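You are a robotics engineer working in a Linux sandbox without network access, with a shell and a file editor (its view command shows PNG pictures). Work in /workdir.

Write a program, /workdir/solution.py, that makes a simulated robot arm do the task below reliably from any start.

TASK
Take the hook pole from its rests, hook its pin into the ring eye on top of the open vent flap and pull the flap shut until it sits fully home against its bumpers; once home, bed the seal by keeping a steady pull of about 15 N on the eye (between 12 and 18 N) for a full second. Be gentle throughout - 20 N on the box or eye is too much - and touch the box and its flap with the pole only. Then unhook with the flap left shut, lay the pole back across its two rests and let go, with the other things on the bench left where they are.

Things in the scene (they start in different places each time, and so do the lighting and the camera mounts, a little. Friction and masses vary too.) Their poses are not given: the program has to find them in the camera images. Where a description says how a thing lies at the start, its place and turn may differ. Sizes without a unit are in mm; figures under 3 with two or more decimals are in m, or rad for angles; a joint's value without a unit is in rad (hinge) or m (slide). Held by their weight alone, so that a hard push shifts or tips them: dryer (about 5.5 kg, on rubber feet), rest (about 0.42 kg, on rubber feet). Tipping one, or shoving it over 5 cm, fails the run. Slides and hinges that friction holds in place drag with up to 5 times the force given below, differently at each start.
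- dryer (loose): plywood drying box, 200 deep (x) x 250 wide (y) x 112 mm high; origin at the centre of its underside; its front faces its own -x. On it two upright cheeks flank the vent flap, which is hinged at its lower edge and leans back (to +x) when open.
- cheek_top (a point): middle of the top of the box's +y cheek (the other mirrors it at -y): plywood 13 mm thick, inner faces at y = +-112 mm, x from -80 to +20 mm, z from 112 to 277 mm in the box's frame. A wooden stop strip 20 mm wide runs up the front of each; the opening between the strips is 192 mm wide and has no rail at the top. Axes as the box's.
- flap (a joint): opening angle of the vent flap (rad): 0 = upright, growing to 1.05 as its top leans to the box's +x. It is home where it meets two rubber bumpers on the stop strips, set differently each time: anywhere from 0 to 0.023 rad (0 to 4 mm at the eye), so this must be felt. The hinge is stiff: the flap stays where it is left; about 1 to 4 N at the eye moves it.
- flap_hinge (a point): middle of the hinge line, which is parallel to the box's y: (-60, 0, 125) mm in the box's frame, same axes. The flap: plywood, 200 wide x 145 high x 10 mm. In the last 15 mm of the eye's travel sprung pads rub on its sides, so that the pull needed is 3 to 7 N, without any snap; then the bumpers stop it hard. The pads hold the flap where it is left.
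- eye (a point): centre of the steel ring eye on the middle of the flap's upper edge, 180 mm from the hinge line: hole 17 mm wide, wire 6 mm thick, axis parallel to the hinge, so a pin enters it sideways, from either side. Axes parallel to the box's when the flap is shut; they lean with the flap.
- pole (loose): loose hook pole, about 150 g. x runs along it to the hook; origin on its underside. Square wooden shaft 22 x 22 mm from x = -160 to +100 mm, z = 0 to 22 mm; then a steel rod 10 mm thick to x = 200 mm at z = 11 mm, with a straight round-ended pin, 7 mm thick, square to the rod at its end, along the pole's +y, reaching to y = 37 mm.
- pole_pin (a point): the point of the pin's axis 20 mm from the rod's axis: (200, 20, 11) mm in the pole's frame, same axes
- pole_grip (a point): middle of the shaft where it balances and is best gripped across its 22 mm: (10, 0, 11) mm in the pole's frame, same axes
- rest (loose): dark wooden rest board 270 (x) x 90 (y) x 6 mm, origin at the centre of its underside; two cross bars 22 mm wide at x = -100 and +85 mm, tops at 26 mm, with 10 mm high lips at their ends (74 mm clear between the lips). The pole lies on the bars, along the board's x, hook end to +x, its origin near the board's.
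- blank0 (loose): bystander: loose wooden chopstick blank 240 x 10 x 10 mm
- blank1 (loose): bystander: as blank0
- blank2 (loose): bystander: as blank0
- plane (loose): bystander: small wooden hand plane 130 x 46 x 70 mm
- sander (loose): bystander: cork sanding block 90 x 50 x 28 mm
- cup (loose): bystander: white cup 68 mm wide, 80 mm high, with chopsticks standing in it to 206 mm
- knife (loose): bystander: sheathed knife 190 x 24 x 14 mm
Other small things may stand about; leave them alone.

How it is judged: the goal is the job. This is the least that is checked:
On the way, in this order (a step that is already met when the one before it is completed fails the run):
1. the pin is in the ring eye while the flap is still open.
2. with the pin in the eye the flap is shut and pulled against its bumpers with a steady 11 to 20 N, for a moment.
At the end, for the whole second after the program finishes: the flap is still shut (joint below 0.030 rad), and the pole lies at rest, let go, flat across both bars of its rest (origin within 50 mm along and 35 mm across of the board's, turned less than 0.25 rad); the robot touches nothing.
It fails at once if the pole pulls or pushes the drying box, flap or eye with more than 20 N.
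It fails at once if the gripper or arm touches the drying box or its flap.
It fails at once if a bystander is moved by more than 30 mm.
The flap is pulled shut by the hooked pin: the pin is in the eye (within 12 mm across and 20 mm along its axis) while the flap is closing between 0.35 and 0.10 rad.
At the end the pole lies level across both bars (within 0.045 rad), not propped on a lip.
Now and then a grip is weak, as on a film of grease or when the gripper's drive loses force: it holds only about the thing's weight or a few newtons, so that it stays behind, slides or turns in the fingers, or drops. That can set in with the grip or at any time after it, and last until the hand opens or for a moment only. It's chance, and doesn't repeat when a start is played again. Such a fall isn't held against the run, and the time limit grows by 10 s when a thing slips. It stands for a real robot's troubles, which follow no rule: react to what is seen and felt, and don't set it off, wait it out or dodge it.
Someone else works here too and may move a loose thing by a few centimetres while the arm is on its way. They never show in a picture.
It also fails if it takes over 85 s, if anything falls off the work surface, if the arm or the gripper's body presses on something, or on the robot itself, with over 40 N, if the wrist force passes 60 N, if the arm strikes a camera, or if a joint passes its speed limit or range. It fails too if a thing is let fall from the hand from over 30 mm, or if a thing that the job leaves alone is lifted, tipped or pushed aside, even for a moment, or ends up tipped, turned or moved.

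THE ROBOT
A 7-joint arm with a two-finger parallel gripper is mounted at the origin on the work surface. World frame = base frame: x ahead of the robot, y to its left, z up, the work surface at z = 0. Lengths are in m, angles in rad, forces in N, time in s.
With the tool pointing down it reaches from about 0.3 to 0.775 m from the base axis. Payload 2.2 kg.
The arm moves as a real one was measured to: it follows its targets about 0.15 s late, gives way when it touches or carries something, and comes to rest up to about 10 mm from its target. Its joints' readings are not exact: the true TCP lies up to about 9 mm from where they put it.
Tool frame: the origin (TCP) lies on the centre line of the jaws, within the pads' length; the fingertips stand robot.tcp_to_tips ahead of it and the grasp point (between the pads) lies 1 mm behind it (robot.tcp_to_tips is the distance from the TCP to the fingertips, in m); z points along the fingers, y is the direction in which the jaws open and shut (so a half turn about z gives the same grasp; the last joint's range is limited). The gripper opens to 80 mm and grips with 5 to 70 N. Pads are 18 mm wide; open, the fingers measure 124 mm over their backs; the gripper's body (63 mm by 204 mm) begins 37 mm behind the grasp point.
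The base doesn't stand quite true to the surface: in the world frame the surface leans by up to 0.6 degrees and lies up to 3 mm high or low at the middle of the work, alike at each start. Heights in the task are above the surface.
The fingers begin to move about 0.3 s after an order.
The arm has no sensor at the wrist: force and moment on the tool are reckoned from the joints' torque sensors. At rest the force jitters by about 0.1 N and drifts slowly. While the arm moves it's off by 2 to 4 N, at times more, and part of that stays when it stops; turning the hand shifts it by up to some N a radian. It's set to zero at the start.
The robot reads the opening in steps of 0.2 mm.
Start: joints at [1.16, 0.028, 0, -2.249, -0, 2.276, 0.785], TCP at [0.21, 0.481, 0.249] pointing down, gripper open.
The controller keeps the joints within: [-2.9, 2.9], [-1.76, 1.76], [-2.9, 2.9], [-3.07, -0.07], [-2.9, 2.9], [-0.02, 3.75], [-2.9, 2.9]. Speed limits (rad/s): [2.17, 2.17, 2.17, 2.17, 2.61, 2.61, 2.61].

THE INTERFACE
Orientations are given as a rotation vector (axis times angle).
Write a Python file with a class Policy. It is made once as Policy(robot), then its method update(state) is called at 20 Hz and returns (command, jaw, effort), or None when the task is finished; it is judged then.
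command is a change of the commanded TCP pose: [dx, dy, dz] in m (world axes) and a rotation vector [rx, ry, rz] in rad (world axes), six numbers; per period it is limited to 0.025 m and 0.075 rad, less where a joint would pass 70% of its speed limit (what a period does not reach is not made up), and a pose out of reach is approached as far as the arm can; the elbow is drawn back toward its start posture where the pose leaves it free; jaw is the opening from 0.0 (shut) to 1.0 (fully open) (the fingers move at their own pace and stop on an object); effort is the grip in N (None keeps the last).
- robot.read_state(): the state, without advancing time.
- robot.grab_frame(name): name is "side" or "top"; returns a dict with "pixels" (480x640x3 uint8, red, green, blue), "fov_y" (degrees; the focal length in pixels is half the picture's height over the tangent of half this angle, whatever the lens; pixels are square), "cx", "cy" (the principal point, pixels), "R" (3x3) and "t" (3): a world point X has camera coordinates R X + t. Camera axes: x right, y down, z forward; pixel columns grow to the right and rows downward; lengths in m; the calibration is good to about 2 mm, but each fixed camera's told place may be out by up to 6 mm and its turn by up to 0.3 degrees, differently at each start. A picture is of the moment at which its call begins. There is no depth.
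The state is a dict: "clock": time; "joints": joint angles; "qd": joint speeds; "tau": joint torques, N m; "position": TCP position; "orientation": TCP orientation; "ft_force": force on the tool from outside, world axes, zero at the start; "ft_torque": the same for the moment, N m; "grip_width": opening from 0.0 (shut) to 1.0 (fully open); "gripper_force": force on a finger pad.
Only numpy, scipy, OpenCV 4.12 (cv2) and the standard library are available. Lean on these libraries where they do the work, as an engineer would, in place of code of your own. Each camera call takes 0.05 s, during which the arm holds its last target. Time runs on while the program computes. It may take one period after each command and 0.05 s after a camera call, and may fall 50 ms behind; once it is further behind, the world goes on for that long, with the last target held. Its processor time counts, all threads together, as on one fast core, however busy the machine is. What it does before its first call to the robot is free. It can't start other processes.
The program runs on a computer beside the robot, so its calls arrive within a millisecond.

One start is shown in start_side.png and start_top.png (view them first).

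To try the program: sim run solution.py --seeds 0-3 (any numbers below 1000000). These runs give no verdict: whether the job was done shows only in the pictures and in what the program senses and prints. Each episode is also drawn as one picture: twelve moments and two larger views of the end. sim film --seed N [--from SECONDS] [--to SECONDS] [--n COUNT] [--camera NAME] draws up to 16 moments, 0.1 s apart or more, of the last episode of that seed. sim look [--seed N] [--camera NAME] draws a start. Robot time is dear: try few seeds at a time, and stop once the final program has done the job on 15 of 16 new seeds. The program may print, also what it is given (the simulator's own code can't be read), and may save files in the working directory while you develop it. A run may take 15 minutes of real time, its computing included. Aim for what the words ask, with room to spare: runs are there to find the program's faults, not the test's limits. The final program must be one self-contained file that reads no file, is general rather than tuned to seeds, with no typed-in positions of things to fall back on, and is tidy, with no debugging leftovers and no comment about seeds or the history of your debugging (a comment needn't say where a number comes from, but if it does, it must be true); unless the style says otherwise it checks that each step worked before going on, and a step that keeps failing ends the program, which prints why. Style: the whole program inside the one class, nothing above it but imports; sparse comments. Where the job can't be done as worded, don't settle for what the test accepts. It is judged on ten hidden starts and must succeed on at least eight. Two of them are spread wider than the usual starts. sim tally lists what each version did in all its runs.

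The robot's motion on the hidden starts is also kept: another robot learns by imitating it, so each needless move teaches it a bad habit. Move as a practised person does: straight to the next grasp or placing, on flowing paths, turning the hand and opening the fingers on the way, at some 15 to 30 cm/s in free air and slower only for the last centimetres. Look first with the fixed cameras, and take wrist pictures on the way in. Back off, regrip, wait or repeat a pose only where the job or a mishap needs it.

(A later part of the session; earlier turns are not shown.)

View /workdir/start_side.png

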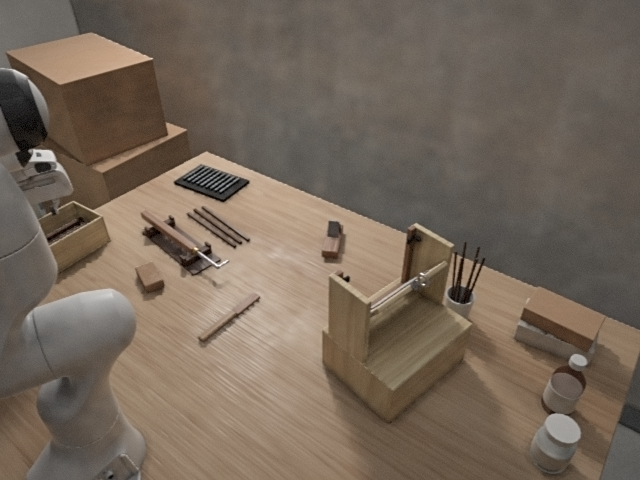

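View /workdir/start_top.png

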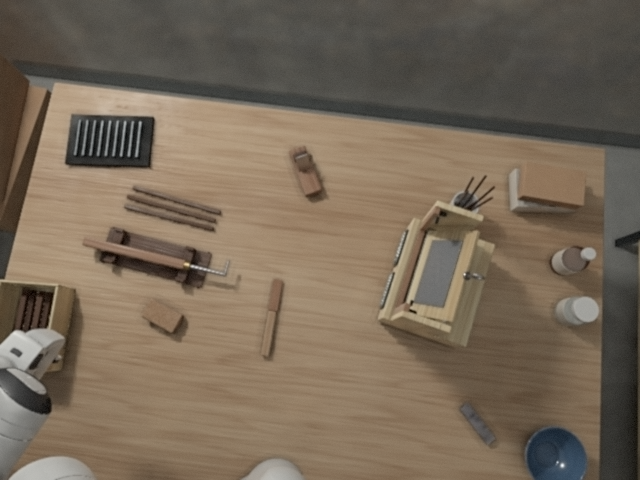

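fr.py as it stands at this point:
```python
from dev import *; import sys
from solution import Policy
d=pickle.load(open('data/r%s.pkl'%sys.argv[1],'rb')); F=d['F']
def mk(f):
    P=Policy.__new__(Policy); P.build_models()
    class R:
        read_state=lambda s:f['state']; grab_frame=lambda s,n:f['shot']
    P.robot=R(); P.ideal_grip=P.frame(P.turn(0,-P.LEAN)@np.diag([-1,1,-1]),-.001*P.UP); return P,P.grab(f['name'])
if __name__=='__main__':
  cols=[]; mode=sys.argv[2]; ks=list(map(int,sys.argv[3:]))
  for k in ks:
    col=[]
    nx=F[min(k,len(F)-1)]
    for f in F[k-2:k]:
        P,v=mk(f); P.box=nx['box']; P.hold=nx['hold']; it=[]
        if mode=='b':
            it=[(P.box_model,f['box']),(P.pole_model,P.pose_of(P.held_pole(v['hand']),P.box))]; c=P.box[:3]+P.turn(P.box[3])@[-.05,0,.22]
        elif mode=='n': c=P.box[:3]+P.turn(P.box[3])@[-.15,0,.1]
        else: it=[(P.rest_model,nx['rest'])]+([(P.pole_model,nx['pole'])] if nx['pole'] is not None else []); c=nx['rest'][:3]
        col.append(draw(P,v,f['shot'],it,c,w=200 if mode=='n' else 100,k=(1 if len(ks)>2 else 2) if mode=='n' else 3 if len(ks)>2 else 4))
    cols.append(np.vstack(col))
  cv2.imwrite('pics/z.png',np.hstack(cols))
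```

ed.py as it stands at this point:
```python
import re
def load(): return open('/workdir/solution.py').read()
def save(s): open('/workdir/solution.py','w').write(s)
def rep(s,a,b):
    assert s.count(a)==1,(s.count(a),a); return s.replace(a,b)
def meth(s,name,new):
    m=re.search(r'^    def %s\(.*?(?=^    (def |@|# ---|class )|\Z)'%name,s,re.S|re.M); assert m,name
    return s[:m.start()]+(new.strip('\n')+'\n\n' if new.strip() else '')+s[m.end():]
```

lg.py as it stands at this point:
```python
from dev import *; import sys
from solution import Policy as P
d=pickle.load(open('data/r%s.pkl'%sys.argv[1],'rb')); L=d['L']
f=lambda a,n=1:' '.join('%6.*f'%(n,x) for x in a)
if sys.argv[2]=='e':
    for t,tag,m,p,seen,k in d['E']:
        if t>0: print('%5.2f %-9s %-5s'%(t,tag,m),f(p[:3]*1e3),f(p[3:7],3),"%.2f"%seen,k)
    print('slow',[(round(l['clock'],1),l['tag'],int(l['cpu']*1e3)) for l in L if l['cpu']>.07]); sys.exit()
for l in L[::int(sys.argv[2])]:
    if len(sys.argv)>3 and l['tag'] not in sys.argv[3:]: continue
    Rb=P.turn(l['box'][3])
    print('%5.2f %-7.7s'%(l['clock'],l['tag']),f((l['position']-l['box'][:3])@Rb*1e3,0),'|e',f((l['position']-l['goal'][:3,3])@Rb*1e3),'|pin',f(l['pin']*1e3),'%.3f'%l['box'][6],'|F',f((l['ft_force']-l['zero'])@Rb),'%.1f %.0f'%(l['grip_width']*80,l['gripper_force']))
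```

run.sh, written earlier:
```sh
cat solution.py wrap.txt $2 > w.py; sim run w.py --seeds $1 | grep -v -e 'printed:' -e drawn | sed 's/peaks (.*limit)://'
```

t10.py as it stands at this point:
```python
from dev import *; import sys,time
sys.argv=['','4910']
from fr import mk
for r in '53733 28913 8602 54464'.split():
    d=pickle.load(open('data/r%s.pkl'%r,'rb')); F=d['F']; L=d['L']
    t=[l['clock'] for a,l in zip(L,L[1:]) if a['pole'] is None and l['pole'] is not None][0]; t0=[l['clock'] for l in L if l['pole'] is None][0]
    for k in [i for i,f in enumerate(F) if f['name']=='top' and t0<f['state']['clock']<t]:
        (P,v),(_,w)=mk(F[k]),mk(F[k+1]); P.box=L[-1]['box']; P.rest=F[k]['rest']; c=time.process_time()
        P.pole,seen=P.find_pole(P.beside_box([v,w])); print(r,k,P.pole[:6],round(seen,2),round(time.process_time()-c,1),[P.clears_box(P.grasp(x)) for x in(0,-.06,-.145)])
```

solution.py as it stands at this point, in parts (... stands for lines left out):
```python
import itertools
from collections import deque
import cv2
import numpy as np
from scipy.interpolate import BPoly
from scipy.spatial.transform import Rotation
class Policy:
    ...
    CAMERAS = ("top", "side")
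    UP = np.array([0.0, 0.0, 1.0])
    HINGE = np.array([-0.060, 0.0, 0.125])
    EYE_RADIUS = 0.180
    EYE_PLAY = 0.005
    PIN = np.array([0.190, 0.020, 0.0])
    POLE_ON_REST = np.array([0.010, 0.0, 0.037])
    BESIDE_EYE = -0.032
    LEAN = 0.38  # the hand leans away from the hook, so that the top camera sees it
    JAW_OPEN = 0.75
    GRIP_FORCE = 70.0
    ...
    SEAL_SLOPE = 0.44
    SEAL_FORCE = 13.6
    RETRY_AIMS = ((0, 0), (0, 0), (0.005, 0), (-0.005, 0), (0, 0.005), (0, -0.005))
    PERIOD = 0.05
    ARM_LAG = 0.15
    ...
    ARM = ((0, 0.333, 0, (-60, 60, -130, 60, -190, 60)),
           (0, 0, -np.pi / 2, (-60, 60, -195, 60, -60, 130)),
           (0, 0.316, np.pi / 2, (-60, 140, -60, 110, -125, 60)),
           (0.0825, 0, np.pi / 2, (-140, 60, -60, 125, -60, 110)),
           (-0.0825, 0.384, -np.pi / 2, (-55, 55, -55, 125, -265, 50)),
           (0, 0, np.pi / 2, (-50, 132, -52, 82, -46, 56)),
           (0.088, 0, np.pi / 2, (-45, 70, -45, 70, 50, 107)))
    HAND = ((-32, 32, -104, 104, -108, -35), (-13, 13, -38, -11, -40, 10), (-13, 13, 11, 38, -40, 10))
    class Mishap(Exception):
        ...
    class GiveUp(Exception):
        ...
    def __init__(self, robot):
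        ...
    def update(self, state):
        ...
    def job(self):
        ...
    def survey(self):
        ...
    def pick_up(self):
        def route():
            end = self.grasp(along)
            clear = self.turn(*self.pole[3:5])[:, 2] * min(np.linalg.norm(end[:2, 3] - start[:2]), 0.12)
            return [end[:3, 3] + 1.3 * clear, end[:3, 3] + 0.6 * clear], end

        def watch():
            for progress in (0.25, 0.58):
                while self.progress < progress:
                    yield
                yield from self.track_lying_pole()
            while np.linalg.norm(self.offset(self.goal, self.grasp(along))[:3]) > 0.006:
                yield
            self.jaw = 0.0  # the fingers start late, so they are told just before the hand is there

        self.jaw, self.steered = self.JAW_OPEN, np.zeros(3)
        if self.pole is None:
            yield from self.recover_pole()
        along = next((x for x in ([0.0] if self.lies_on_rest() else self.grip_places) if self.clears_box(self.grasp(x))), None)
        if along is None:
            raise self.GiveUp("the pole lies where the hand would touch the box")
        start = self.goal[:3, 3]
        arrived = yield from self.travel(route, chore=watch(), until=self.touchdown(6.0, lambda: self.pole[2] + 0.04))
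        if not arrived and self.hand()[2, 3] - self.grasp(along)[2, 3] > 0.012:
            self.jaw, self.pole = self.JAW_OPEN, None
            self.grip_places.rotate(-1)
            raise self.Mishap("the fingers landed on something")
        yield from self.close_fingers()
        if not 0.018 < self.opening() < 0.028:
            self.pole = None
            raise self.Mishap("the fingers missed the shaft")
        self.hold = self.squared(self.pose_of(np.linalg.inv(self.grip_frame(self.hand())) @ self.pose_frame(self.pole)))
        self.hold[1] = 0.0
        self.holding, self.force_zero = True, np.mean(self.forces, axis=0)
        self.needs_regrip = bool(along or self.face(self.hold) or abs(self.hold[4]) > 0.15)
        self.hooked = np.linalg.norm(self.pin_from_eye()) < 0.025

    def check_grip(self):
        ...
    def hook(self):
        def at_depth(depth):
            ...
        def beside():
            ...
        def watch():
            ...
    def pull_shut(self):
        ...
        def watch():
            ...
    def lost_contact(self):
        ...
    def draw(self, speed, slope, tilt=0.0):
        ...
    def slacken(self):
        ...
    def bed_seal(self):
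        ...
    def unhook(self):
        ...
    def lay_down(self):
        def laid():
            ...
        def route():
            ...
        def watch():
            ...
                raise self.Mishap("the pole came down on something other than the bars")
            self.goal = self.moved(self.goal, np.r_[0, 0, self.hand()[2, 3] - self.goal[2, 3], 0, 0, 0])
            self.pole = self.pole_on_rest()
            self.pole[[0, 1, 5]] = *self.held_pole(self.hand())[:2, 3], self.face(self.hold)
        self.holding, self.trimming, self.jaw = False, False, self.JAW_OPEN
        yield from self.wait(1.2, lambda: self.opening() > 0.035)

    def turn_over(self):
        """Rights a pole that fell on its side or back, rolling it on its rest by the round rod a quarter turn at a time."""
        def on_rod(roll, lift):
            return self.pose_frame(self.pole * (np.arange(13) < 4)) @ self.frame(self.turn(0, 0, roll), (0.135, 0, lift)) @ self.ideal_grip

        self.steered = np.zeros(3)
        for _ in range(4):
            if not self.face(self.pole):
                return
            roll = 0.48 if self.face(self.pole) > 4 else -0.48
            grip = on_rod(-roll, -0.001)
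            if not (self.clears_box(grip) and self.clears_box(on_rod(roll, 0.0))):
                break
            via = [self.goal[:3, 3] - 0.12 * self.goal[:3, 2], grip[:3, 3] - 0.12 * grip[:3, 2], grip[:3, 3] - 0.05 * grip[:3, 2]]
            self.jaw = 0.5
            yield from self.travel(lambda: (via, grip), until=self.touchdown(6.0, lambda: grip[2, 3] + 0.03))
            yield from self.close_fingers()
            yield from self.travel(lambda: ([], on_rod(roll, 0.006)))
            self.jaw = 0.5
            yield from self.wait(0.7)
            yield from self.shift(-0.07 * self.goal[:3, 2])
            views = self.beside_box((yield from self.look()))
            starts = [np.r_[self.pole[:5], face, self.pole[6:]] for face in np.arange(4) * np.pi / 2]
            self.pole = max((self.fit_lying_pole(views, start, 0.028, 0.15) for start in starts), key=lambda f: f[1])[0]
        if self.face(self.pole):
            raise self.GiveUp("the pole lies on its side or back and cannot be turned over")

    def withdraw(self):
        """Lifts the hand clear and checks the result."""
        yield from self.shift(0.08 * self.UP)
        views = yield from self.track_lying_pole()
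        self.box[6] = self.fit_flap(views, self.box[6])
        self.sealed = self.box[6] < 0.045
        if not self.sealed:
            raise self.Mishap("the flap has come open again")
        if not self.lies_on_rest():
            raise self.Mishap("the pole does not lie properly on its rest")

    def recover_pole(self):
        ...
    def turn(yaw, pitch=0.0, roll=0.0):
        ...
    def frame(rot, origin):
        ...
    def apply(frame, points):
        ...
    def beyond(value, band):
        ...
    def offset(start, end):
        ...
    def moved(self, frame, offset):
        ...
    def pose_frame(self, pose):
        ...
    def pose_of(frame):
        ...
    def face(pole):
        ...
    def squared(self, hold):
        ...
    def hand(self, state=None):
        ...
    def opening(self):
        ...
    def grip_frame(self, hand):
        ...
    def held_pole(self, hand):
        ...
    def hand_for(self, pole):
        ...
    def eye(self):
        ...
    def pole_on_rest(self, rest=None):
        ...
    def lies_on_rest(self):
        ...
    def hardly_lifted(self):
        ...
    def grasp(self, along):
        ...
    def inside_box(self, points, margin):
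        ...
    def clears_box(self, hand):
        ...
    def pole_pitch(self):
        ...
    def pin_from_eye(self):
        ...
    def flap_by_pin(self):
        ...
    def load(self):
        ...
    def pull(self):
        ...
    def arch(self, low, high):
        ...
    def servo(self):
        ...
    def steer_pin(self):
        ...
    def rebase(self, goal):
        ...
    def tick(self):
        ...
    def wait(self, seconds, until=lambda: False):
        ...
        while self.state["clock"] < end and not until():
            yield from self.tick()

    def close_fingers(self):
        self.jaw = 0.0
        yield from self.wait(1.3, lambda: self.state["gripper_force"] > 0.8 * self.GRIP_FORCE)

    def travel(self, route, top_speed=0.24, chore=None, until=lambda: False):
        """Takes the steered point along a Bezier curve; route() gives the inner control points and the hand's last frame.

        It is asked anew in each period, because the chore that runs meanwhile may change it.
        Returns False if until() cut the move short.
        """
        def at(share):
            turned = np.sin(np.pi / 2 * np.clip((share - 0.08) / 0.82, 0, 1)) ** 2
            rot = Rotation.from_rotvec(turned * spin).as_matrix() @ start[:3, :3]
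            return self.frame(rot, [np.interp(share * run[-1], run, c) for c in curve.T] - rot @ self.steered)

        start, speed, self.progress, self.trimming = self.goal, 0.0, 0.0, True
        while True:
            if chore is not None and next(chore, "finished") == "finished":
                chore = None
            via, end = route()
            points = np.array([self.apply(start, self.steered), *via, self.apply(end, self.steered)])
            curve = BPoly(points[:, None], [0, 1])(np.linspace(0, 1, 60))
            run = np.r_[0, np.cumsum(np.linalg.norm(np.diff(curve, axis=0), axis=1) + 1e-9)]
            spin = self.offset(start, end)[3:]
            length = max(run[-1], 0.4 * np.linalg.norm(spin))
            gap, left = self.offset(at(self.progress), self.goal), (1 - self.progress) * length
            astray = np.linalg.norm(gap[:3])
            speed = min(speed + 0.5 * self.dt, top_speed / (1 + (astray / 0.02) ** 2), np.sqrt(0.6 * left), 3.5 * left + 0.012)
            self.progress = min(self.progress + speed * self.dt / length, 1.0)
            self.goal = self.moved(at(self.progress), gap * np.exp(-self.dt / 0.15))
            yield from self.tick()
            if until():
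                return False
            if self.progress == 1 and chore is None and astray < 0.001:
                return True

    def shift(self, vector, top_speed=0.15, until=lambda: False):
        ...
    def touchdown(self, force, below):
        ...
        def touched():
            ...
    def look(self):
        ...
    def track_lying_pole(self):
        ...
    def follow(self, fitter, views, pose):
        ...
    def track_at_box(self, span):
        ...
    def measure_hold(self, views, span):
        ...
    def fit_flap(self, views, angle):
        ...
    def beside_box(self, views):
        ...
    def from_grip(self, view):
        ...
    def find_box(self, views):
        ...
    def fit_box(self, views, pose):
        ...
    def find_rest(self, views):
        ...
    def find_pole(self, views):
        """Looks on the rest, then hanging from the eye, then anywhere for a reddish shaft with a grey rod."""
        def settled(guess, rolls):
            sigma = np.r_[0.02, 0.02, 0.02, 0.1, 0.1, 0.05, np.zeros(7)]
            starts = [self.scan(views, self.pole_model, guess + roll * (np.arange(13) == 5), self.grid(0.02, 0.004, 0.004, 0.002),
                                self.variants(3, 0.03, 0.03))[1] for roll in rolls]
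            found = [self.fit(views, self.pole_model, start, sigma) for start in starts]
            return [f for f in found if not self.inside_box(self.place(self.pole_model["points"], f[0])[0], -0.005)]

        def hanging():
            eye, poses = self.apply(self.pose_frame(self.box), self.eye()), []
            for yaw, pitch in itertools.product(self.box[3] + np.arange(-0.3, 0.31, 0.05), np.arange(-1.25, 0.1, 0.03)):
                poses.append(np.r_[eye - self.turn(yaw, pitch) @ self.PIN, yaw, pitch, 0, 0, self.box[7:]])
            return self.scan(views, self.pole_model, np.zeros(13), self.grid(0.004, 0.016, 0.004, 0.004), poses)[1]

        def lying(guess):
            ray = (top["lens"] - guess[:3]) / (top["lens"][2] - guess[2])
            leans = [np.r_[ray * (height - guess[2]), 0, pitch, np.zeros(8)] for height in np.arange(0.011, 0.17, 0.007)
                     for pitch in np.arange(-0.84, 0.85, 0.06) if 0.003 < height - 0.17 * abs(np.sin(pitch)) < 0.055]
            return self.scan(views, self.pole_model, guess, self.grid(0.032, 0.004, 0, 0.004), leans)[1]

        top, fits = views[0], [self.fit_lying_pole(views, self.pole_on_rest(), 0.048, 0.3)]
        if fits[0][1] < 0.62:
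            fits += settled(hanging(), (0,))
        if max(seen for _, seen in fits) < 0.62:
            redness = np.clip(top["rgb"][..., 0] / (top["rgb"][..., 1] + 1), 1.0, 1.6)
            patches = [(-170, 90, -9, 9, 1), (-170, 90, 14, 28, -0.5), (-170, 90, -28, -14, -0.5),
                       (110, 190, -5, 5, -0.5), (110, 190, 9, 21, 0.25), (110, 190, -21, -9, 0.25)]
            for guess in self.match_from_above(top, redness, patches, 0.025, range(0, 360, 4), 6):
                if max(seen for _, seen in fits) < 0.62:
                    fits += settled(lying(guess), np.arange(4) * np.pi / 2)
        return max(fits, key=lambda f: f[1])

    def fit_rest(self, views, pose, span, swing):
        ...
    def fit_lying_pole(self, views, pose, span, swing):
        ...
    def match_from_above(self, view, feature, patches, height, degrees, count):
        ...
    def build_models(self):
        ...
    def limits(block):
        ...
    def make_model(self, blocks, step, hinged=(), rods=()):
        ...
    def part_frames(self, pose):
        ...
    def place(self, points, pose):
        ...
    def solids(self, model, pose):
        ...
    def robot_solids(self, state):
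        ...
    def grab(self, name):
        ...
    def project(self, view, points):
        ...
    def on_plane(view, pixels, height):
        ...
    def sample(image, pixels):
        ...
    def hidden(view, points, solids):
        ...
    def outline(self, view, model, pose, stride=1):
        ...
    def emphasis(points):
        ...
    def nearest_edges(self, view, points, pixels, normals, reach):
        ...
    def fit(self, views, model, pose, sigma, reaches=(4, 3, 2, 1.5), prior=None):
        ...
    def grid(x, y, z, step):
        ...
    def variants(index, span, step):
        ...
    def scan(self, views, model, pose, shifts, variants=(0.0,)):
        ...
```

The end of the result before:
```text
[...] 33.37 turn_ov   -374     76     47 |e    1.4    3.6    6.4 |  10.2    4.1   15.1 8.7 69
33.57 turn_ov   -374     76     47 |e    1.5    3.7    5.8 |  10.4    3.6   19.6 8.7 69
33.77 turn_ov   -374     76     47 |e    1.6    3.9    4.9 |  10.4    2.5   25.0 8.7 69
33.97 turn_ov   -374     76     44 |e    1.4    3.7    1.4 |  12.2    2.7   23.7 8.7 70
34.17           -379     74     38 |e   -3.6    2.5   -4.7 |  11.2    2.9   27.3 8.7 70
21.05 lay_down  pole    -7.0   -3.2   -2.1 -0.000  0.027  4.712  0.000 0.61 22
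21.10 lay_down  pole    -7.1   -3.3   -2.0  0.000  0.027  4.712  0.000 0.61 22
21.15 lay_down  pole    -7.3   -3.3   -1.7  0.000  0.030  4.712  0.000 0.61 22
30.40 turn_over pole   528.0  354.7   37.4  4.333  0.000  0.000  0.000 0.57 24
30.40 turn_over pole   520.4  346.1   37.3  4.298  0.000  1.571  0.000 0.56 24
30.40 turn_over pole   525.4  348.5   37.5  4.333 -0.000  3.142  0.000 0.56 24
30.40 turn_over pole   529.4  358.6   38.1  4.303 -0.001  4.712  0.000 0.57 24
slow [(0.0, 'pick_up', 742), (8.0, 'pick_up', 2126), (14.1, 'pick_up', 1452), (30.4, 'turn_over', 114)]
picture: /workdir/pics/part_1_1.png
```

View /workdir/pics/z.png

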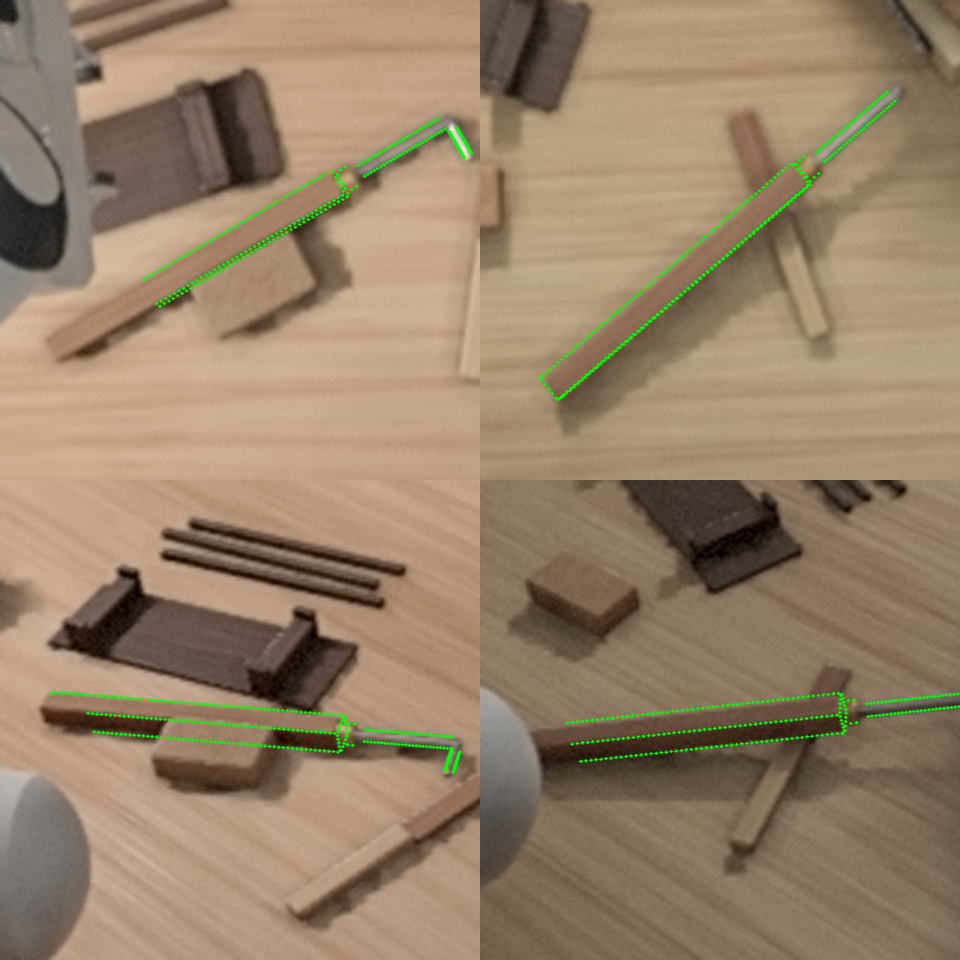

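```bash
cd /workdir; python3 fr.py 28913 r 22 24; sim film --seed 1 --from 22.5 --to 30.5 --n 9 --camera top
```

View /workdir/pics/z.png

View /workdir/pics/part_1_1.png

```text
picture: /workdir/pics/part_2_1.png
```

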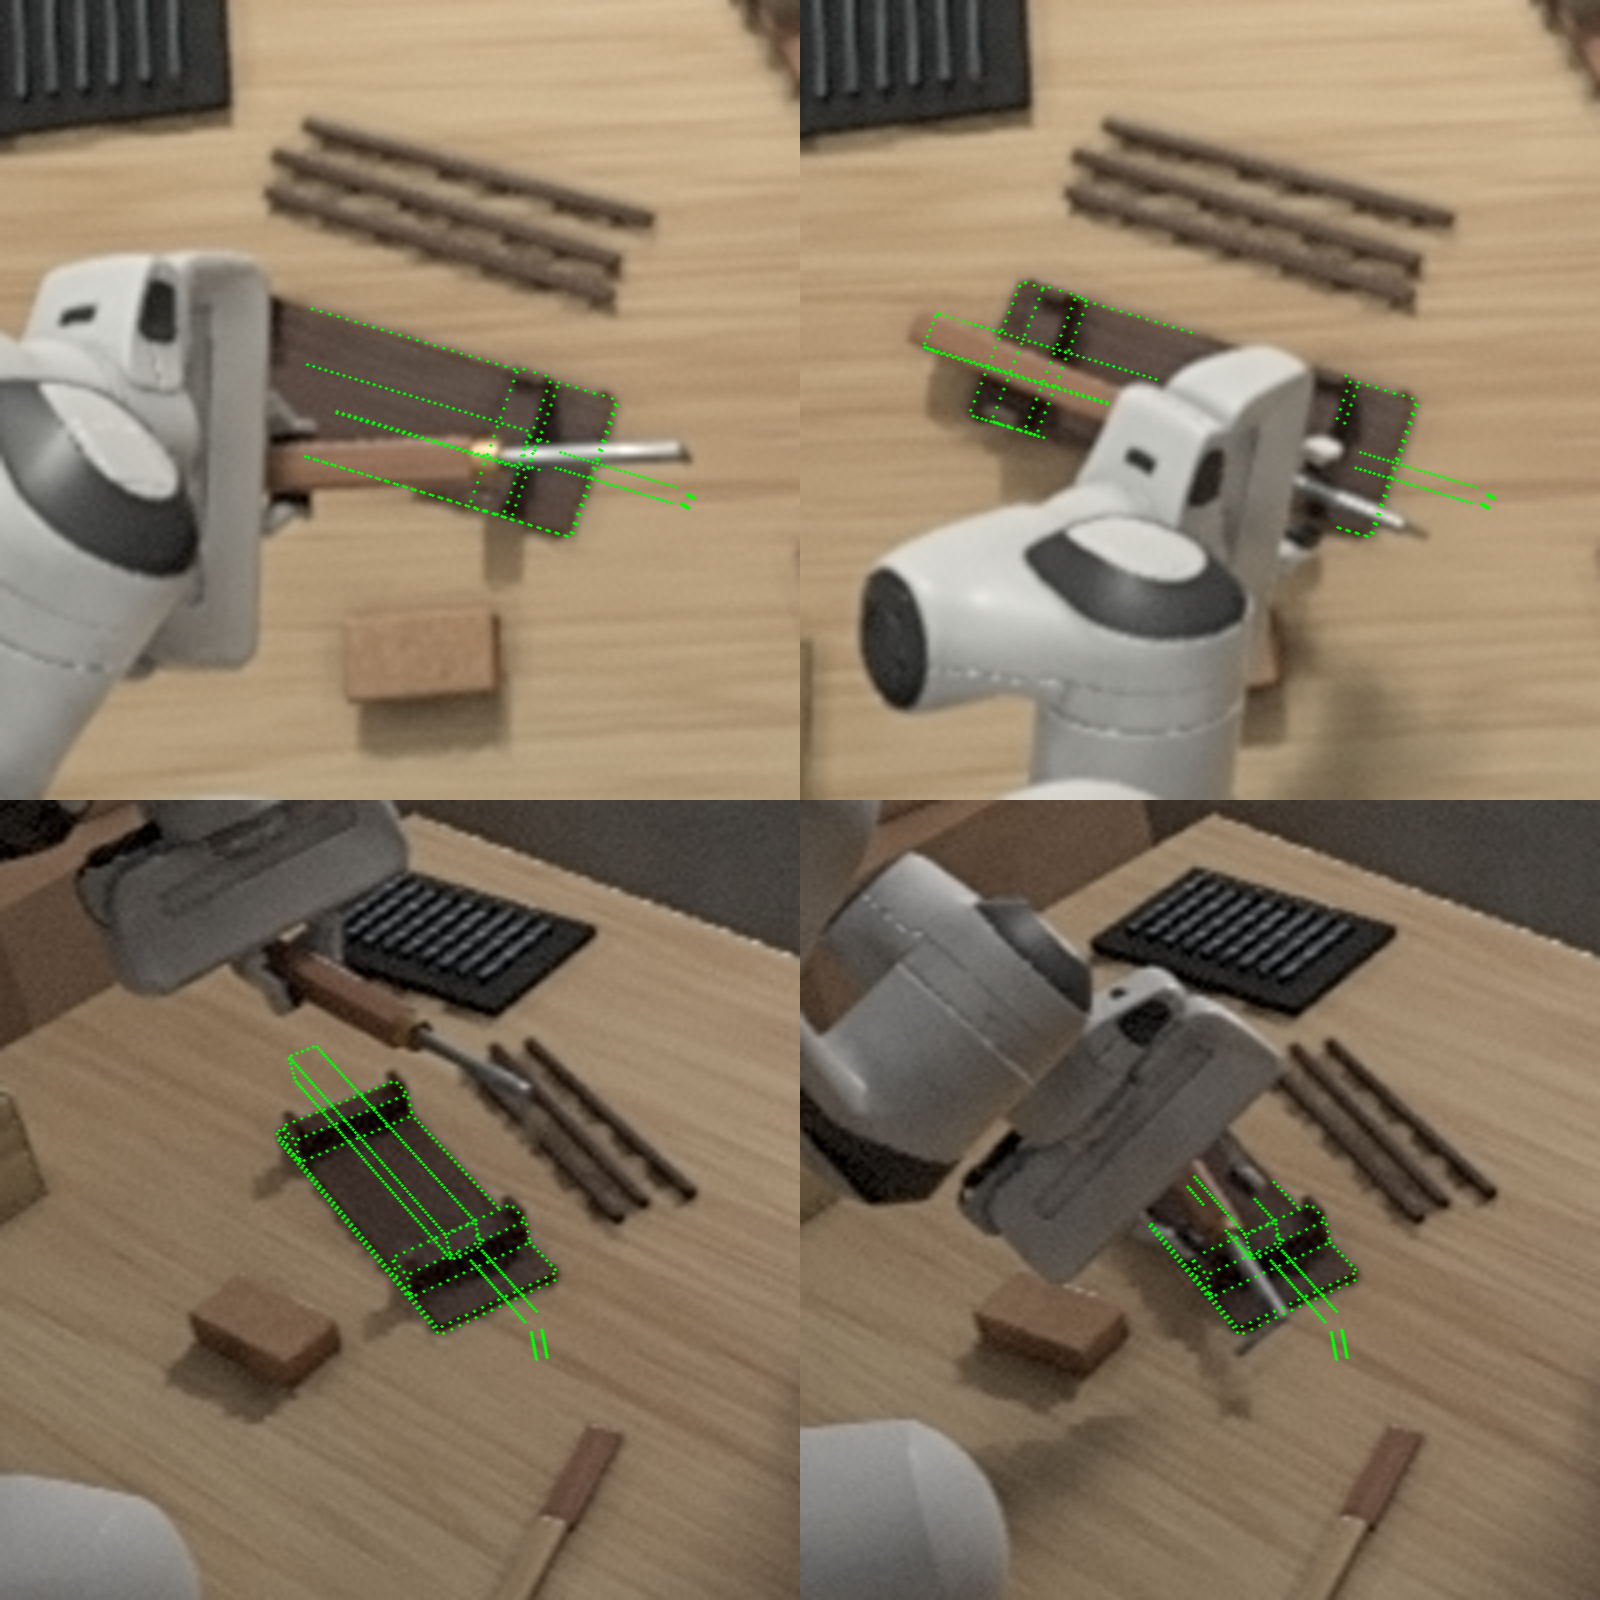

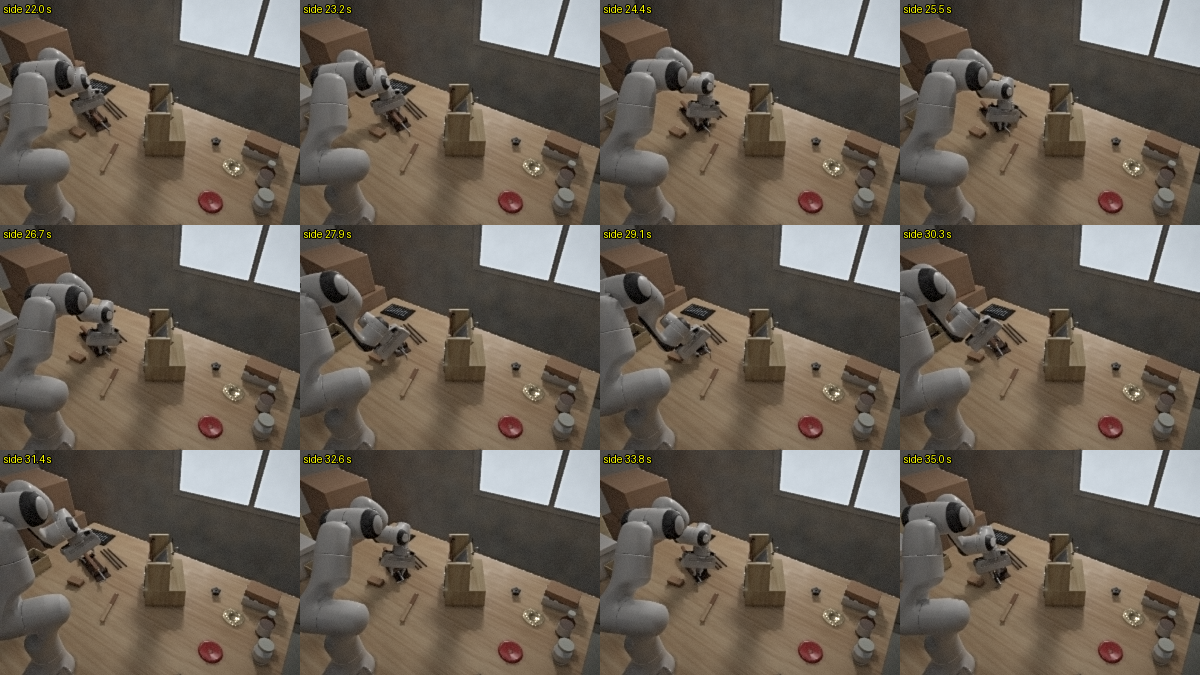

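```bash
cd /workdir; python3 - <<'E'
from ed import *
s=load()
s=meth(s,'turn_over','''
    def turn_over(self):
        """Rights a pole that fell on its side or back, rolling it on its rest a quarter turn at a time."""
        if not self.face(self.pole):
            return
        self.steered = np.zeros(3)
        for _ in range(4):
            upright = self.grasp(0.0)
            upright[2, 3] += 0.09
            yield from self.travel(lambda: ([], upright) if False else (via, upright)) if False else iter(())
''')
s=meth(s,'turn_over','''
    def turn_over(self):
        """Rights a pole that fell on its side or back."""
        if not self.face(self.pole):
            return
        self.steered = np.zeros(3)
        for _ in range(4):
            via, above = [self.goal[:3, 3] - 0.08 * self.goal[:3, 2]], self.moved(self.grasp(0.0), np.r_[0.09 * self.UP, 0, 0, 0])
            yield from self.travel(lambda: (via, above))
            views = self.beside_box((yield from self.look()))
            starts = [np.r_[self.pole_on_rest()[:5], face, self.pole[6:]] for face in np.arange(4) * np.pi / 2]
            self.pole = max((self.fit_lying_pole(views, start, 0.04, 0.21) for start in starts), key=lambda f: f[1])[0]
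            if not self.face(self.pole):
                return
            yield from self.roll_pole(0.48 if self.face(self.pole) > 4 else -0.48)
        raise self.GiveUp("the pole lies on its side or back and cannot be turned over")

    def roll_pole(self, swing):
        """Twists the pole by its round rod until it tips onto its next face."""
        def on_rod(roll, lift):
            return self.frame(self.turn(self.pole[3]), self.pole[:3]) @ self.frame(self.turn(0, 0, roll), (0.14, 0, lift)) @ self.ideal_grip

        before, after = on_rod(-swing, 0.0), on_rod(swing, 0.006)
        if not (self.clears_box(before) and self.clears_box(after)):
            raise self.GiveUp("there is no room to turn the pole over")
        via = [before[:3, 3] - back * before[:3, 2] for back in (0.11, 0.06)]
        if (yield from self.travel(lambda: (via, before), until=self.touchdown(5.0, lambda: before[2, 3] + 0.04), landing=2.0)):
            yield from self.close_fingers()
            if 0.006 < self.opening() < 0.013:
                yield from self.travel(lambda: ([], after))
            self.jaw = self.JAW_OPEN
            yield from self.wait(1.2, lambda: self.opening() > 0.04)
''')
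s=rep(s,"chore=None, until=lambda: False):","chore=None, until=lambda: False, landing=3.5):")
s=rep(s,"3.5 * left + 0.012","landing * left + 0.012")
s=rep(s,"""        start = self.goal[:3, 3]
        arrived = yield from self.travel(route, chore=watch(), until=self.touchdown(6.0, lambda: self.pole[2] + 0.04))
""","""        start, touched = self.goal[:3, 3], self.touchdown(6.0, lambda: self.grasp(along)[2, 3] + 0.04)
        arrived = yield from self.travel(route, chore=watch(), until=touched, landing=3.5 if self.lies_on_rest() else 1.2)
""")
s=rep(s,"self.grasp(along)[2, 3] > 0.012","self.grasp(along)[2, 3] > 0.009")
s=rep(s,"Looks on the rest, then hanging from the eye, then anywhere","Looks on the rest, then hanging from the eye or leaning on the box, then anywhere")
s=rep(s,"        def lying(guess):",'''        def leaning():
            sill, poses = self.apply(self.pose_frame(self.box), np.array([-0.088, 0.0, 0.142])), []
            for yaw, pitch in itertools.product(self.box[3] + np.arange(-0.4, 0.41, 0.05), np.arange(-0.9, -0.3, 0.04)):
                centre = sill - self.turn(yaw, pitch)[:, 0] * ((sill[2] - 0.025) / np.sin(-pitch) - 0.17)
                poses.append(np.r_[centre, yaw, pitch, 0, 0, self.box[7:]])
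            return self.scan(views, self.pole_model, np.zeros(13), self.grid(0.024, 0.09, 0.006, 0.006), poses)[1]

        def lying(guess):''')
s=rep(s,"""            fits += settled(hanging(), (0,))
""","""            fits += settled(hanging(), (0,))
        if max(seen for _, seen in fits) < 0.62:
            fits += settled(leaning(), np.arange(4) * np.pi / 2)
""")
save(s)
E
export OMP_NUM_THREADS=1 OPENBLAS_NUM_THREADS=1; sed -i "s/'53733 28913 8602 54464'/'54464'/; s/t=\[l\['clock'\] for a,l in zip(L,L\[1:\]) if a\['pole'\] is None and l\['pole'\] is not None\]\[0\]/t=99/" t10.py; python3 t10.py;  bash run.sh 0-1 inj1.txt; bash run.sh 3 inj1.txt
```

```text
54464 12 [ 0.655   0.0488  0.0873  4.1966 -0.3131  3.2364] 0.6 3.2 [True, True, True]
54464 14 [ 0.51   -0.0794  0.1105  4.3662 -0.5619  0.0345] 0.47 3.7 [False, True, True]
seed 0: ran (42.84 s, 17.44 s of it while the program computed)
   {'wrist_N': 24.47, 'joint_speed': 0.32}
    5.6 s: the pole has slipped out of the hand
    19.7 s: the fingers landed on something
    26.2 s: the fingers landed on something
    32.7 s: the fingers landed on something
    Stopping: the arm has run into something
    log 53733
seed 1: ran (46.78 s, 8.68 s of it while the program computed)
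   {'wrist_N': 6.62, 'joint_speed': 0.6}
    6.7 s: the pole has slipped out of the hand
    Stopping: the pole lies on its side or back and cannot be turned over
    log 28913
2 run
seed 3: ran (53.79 s, 8.69 s of it while the program computed)
   {'wrist_N': 14.11, 'joint_speed': 0.34}
    9.3 s: the pole has slipped out of the hand
    insert F 1.4; pull peak 8.4; th 0.65 yaw -0.26
    taut [-5.8 -4.1  0.8] -> [-1.7 -4.1  2.2]
    seal [13.5 -1.5  5. ] |14.5| wrist 14.0 pin [-4.6 -1.1 -0.2] flap 0.011
    after [ 0.5  0.3 -0.5]
    Done: flap shut, seal bedded, pole back on its rest.
    log 54464
1 run
```

```bash
cd /workdir; python3 lg.py 28913 e | grep turn_over; python3 lg.py 28913 5 turn_over| cut -c1-60,95-130 | head -50; python3 lg.py 53733 e | tail -1;  N=$(python3 -c "
import pickle;F=pickle.load(open('data/r28913.pkl','rb'))['F'];print(*range(len(F)-6,len(F)+1,2))"); python3 fr.py 28913 r $N
```

View /workdir/pics/z.png

```text
28.63 turn_over pole   526.5  326.4   37.4  4.401  0.000  0.000  0.000 0.68 24
28.63 turn_over pole   527.3  328.7   37.3  4.400 -0.000  1.571  0.000 0.74 24
28.63 turn_over pole   525.2  322.6   37.7  4.401  0.000  3.142  0.000 0.74 24
28.63 turn_over pole   526.2  325.6   37.5  4.402  0.000  4.712  0.000 0.72 24
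36.58 turn_over pole   536.5  333.7   37.5  4.340 -0.000  0.000  0.000 0.65 26
36.58 turn_over pole   536.3  333.2   37.5  4.341  0.000  1.571  0.000 0.71 26
36.58 turn_over pole   541.9  347.4   37.4  4.342  0.000  3.142  0.000 0.63 26
36.58 turn_over pole   540.8  344.7   37.5  4.344  0.000  4.712  0.000 0.66 26
40.10 turn_over pole   536.8  334.1   37.5  4.337 -0.000  0.000  0.000 0.66 28
40.10 turn_over pole   536.8  334.1   37.7  4.338  0.000  1.571  0.000 0.72 28
40.10 turn_over pole   537.0  334.5   37.6  4.337 -0.000  3.142  0.000 0.66 28
40.10 turn_over pole   537.1  334.8   37.6  4.338 -0.000  4.712  0.000 0.69 28
43.68 turn_over pole   536.9  334.5   37.6  4.337 -0.000  0.000  0.000 0.66 30
43.68 turn_over pole   536.9  334.6   37.7  4.337 -0.000  1.571  0.000 0.73 30
43.68 turn_over pole   537.0  334.7   37.6  4.338 -0.000  3.142  0.000 0.66 30
43.68 turn_over pole   537.1  335.0   37.5  4.338 -0.000  4.712  0.000 0.70 30
slow [(0.0, 'pick_up', 815), (7.9, 'pick_up', 3341), (15.0, 'pick_up', 3978), (20.0, 'pick_up', 165), (28.6, 'turn_over', 222), (36.6, 'turn_over', 208), (40.1, 'turn_over', 214), (43.7, 'turn_over', 214)]
27.28 turn_ov   -419    166     43 |e   -2.1   -2.3   -3.3 |   5.3   -5.4   -6.3 37.1 0
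27.53 turn_ov   -419    170     46 |e    3.3   -5.6  -24.4 |   5.1   -6.2   -6.9 58.8 0
27.78 turn_ov   -426    186     68 |e    3.6    6.0  -40.7 |   4.6   -4.9   -6.1 60.0 0
28.03 turn_ov   -432    191    110 |e   -3.5   17.3  -14.5 |   4.5   -4.1   -4.5 60.0 0
28.28 turn_ov   -430    182    120 |e   -2.7   13.9   -8.0 |   5.4   -3.9   -5.9 60.0 0
28.63 turn_ov   -427    168    126 |e   -0.7    2.3   -1.5 |   5.4   -4.7   -6.2 60.0 0
29.07 turn_ov   -426    161    128 |e   -6.4   18.7    0.4 |   4.6   -3.2   -5.9 60.0 0
29.32 turn_ov   -417    136    124 |e  -16.9   42.8    5.7 |   4.1   -4.7   -5.7 60.0 0
29.57 turn_ov   -390     88    111 |e  -16.7   27.1   18.7 |   4.1   -4.5   -3.9 60.0 0
29.82 turn_ov   -368     48     84 |e  -12.5   -5.5   15.7 |   3.0   -7.3   -5.3 60.0 0
30.07 turn_ov   -352     41     72 |e   -7.4  -11.7   17.5 |   2.5   -7.4   -2.9 60.0 0
30.32 turn_ov   -344     40     57 |e   -4.9  -12.5   11.2 |   1.6   -6.9   -4.3 60.0 0
30.57 turn_ov   -339     44     48 |e   -3.6   -7.6    7.3 |   1.7   -5.4   -4.2 60.0 0
30.82 turn_ov   -335     49     41 |e   -1.7   -3.0    2.9 |   1.9   -5.4   -3.9 60.0 0
31.07 turn_ov   -333     52     37 |e    0.3   -0.1   -0.7 |   2.2   -5.8   -4.1 60.0 0
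31.32 turn_ov   -333     53     38 |e    0.4    0.8   -0.6 |   2.1   -6.2   -4.0 44.3 0
31.57 turn_ov   -333     53     38 |e    0.7    1.0   -0.5 |   2.3   -6.1   -3.4 19.5 0
31.82 turn_ov   -333     53     38 |e    1.1    1.1   -0.5 |   2.1   -6.3   -4.1 7.8 70
32.08 turn_ov   -333     53     38 |e    1.2    1.1   -1.1 |   2.1   -6.3   -4.0 7.8 70
32.33 turn_ov   -333     53     38 |e    1.3    1.2   -2.0 |   1.9   -6.4   -3.3 7.8 70
32.58 turn_ov   -332     55     36 |e    2.0    3.1   -4.8 |   2.4   -8.0   -1.6 7.8 70
32.83 turn_ov   -330     54     40 |e    4.4    2.7   -1.2 |   3.3   -4.2   -6.7 7.8 70
33.08 turn_ov   -331     47     49 |e    3.6   -4.7    6.1 |   5.2   -5.5   -6.9 7.8 70
33.33 turn_ov   -335     48     43 |e   -0.5   -3.2   -0.4 |   6.4   -4.5   -7.8 7.8 70
33.58 turn_ov   -336     53     41 |e   -1.7    1.8   -3.0 |   6.5   -5.6   -6.7 7.8 70
33.83 turn_ov   -338     55     42 |e   -3.2    3.6   -2.2 |   6.0   -4.9   -9.8 7.8 70
34.08 turn_ov   -338     55     42 |e   -3.1    3.6   -2.3 |   5.9   -4.8   -9.7 7.8 70
34.33 turn_ov   -337     54     42 |e   -2.0    2.3   -2.4 |   5.7   -4.7   -9.4 7.8 70
34.58 turn_ov   -335     52     43 |e   -0.3    0.9   -0.7 |   5.7   -4.8   -8.1 23.4 0
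34.83 turn_ov   -335     51     46 |e   -0.4   -2.3   -1.5 |   6.0   -4.5   -8.5 48.1 0
35.08 turn_ov   -334     53     49 |e    1.7  -17.5  -20.3 |   5.6   -5.4   -9.1 59.8 0
35.33 turn_ov   -336     78     74 |e   21.0  -27.4  -27.3 |   7.9   -4.5   -8.5 60.0 0
35.58 turn_ov   -369    116    111 |e   20.2  -20.0   -8.7 |   6.2   -4.3   -6.7 60.0 0
35.83 turn_ov   -406    139    124 |e    4.8  -13.1   -1.8 |   3.1   -4.4   -5.2 60.0 0
36.08 turn_ov   -417    148    130 |e    2.7   -9.9    2.7 |   4.8   -5.1   -5.1 60.0 0
36.33 turn_ov   -422    154    133 |e    1.4   -5.6    5.3 |   4.6   -6.1   -5.0 60.0 0
36.85 turn_ov   -423    162    127 |e   -1.5    8.6   -1.3 |   5.1   -5.5   -5.5 60.0 0
37.10 turn_ov   -421    156    123 |e   -7.5   36.5   -2.0 |   4.5   -4.3   -5.1 60.0 0
37.35 turn_ov   -407    123    113 |e  -16.3   45.1    9.8 |   4.5   -3.4   -5.2 60.0 0
37.60 turn_ov   -382     79     90 |e  -12.5   13.0   13.2 |   3.0   -7.1   -4.2 60.0 0
37.85 turn_ov   -366     61     71 |e   -8.0   -2.5   11.7 |   1.8   -6.9   -4.3 60.0 0
38.10 turn_ov   -354     59     58 |e   -3.7   -3.3    9.9 |   2.7   -6.1   -3.8 60.0 0
38.35 turn_ov   -349     58     49 |e    0.5   -4.0    2.2 |   2.8   -6.3   -0.3 60.0 0
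38.60 turn_ov   -350     61     51 |e   15.5   -6.8  -18.7 |   4.1   -6.4   -4.8 60.0 0
38.85 turn_ov   -368     80     65 |e   24.4  -16.9  -36.0 |   4.1   -7.3   -5.5 60.0 0
39.10 turn_ov   -396    111    108 |e   17.0  -25.0  -11.1 |   2.3   -5.5   -3.4 60.0 0
39.35 turn_ov   -409    143    130 |e   12.6  -18.5    4.7 |   5.1   -5.4   -4.6 60.0 0
39.60 turn_ov   -421    166    124 |e    3.9   -5.7   -3.2 |   4.5   -5.2   -5.5 60.0 0
39.85 turn_ov   -424    176    126 |e    2.1    1.2   -1.9 |   4.2   -5.8   -6.0 60.0 0
40.38 turn_ov   -425    178    128 |e   -0.9   10.0   -0.4 |   4.2   -5.9   -5.5 60.0 0
slow [(0.0, 'pick_up', 854), (6.7, 'pick_up', 3909), (13.9, 'pick_up', 3499), (21.2, 'pick_up', 3352), (27.9, 'pick_up', 3101), (34.4, 'pick_up', 2992), (39.0, 'pick_up', 99)]
```

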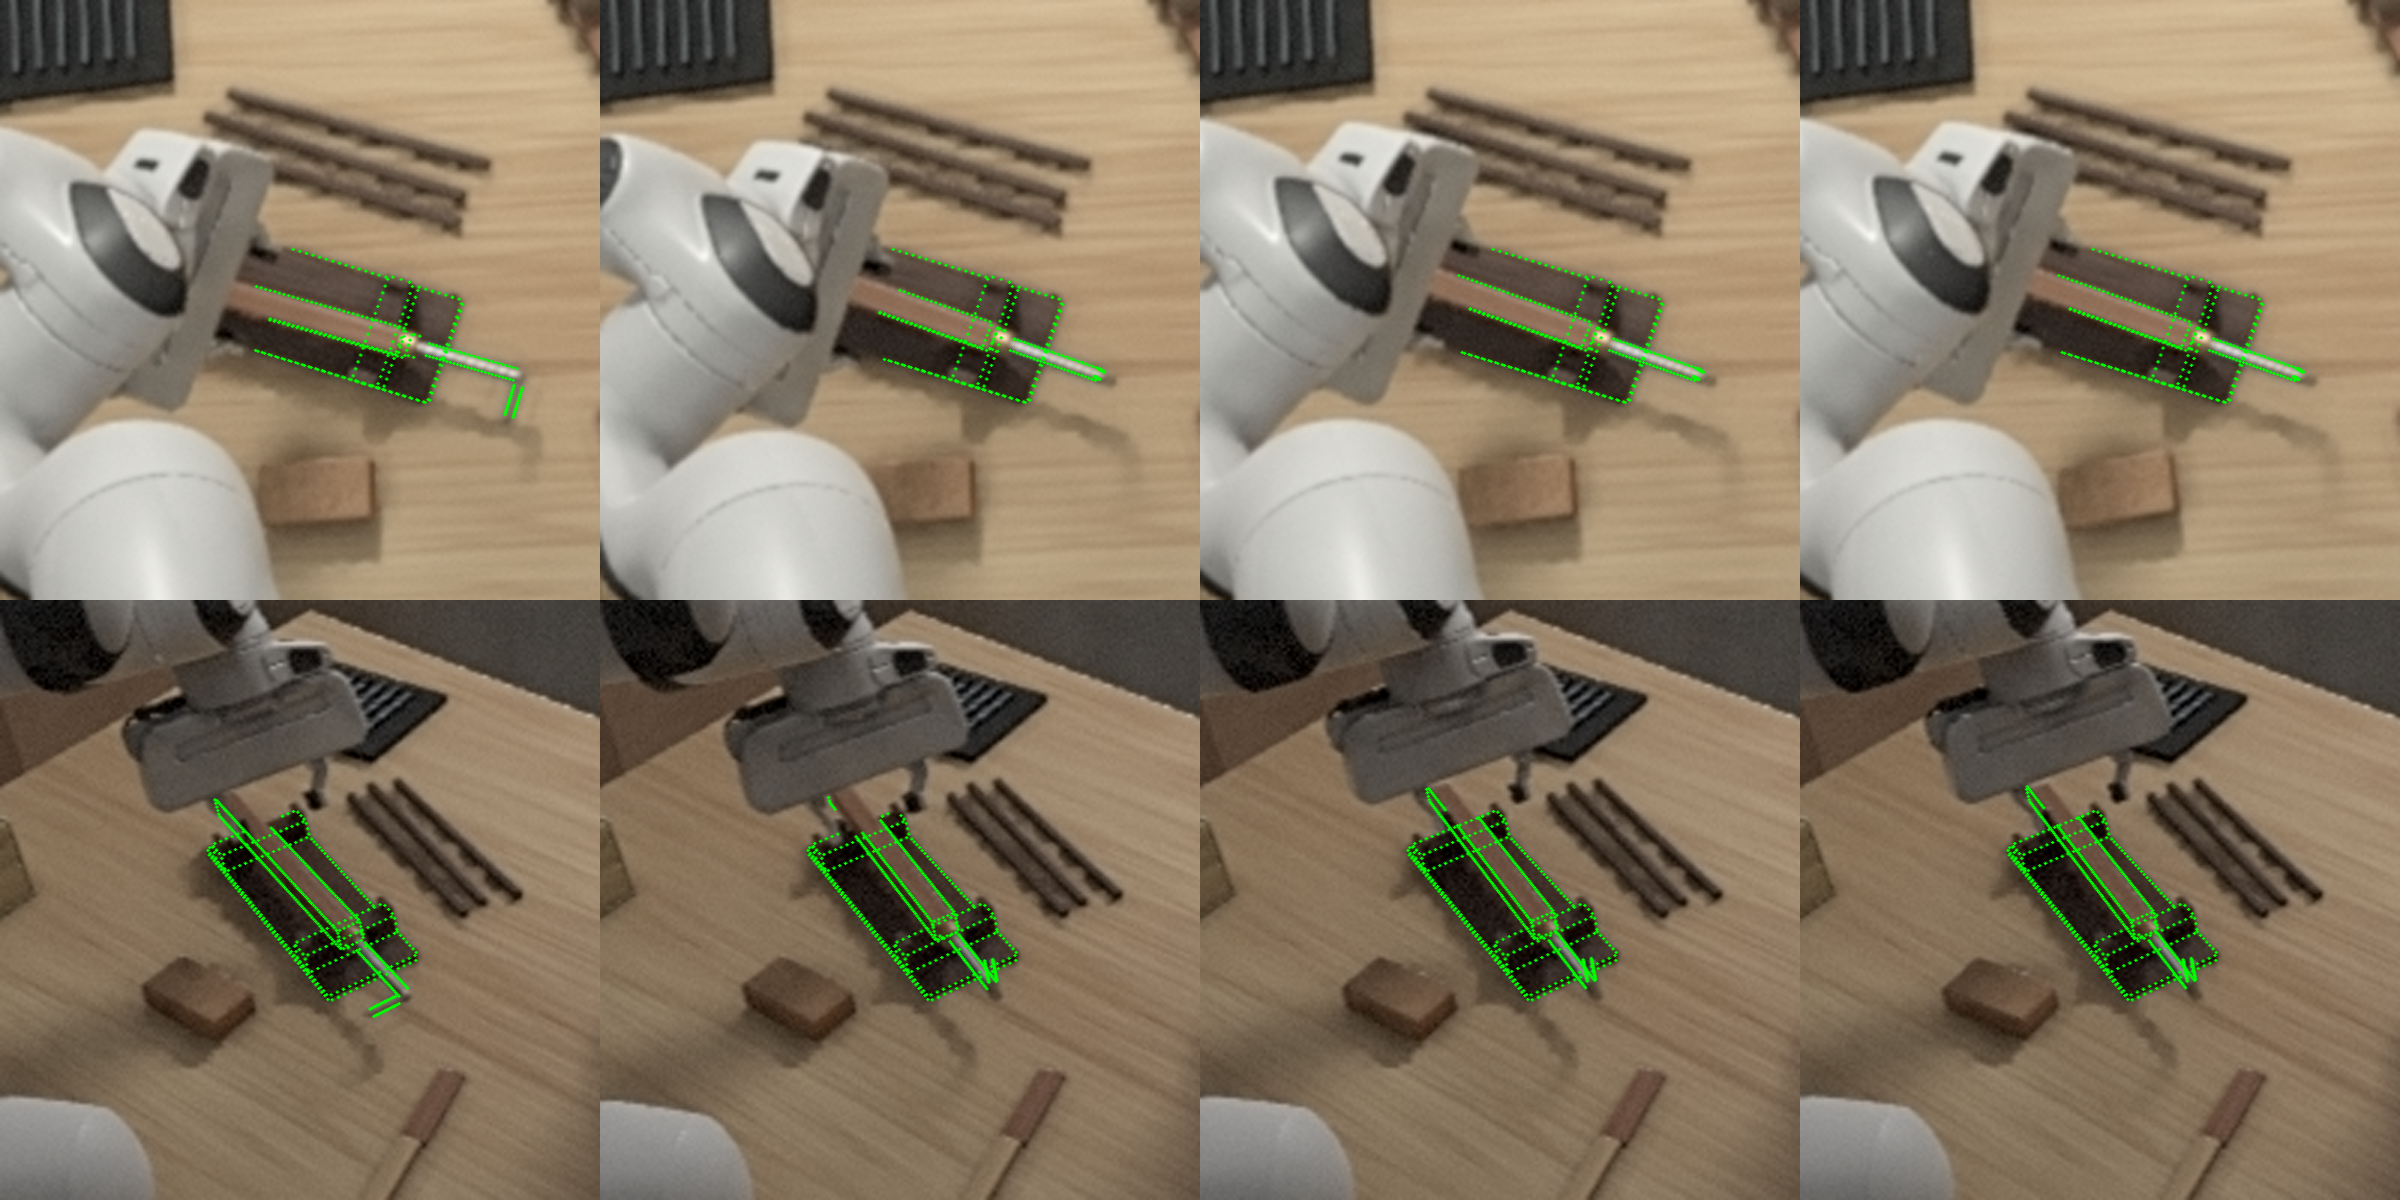

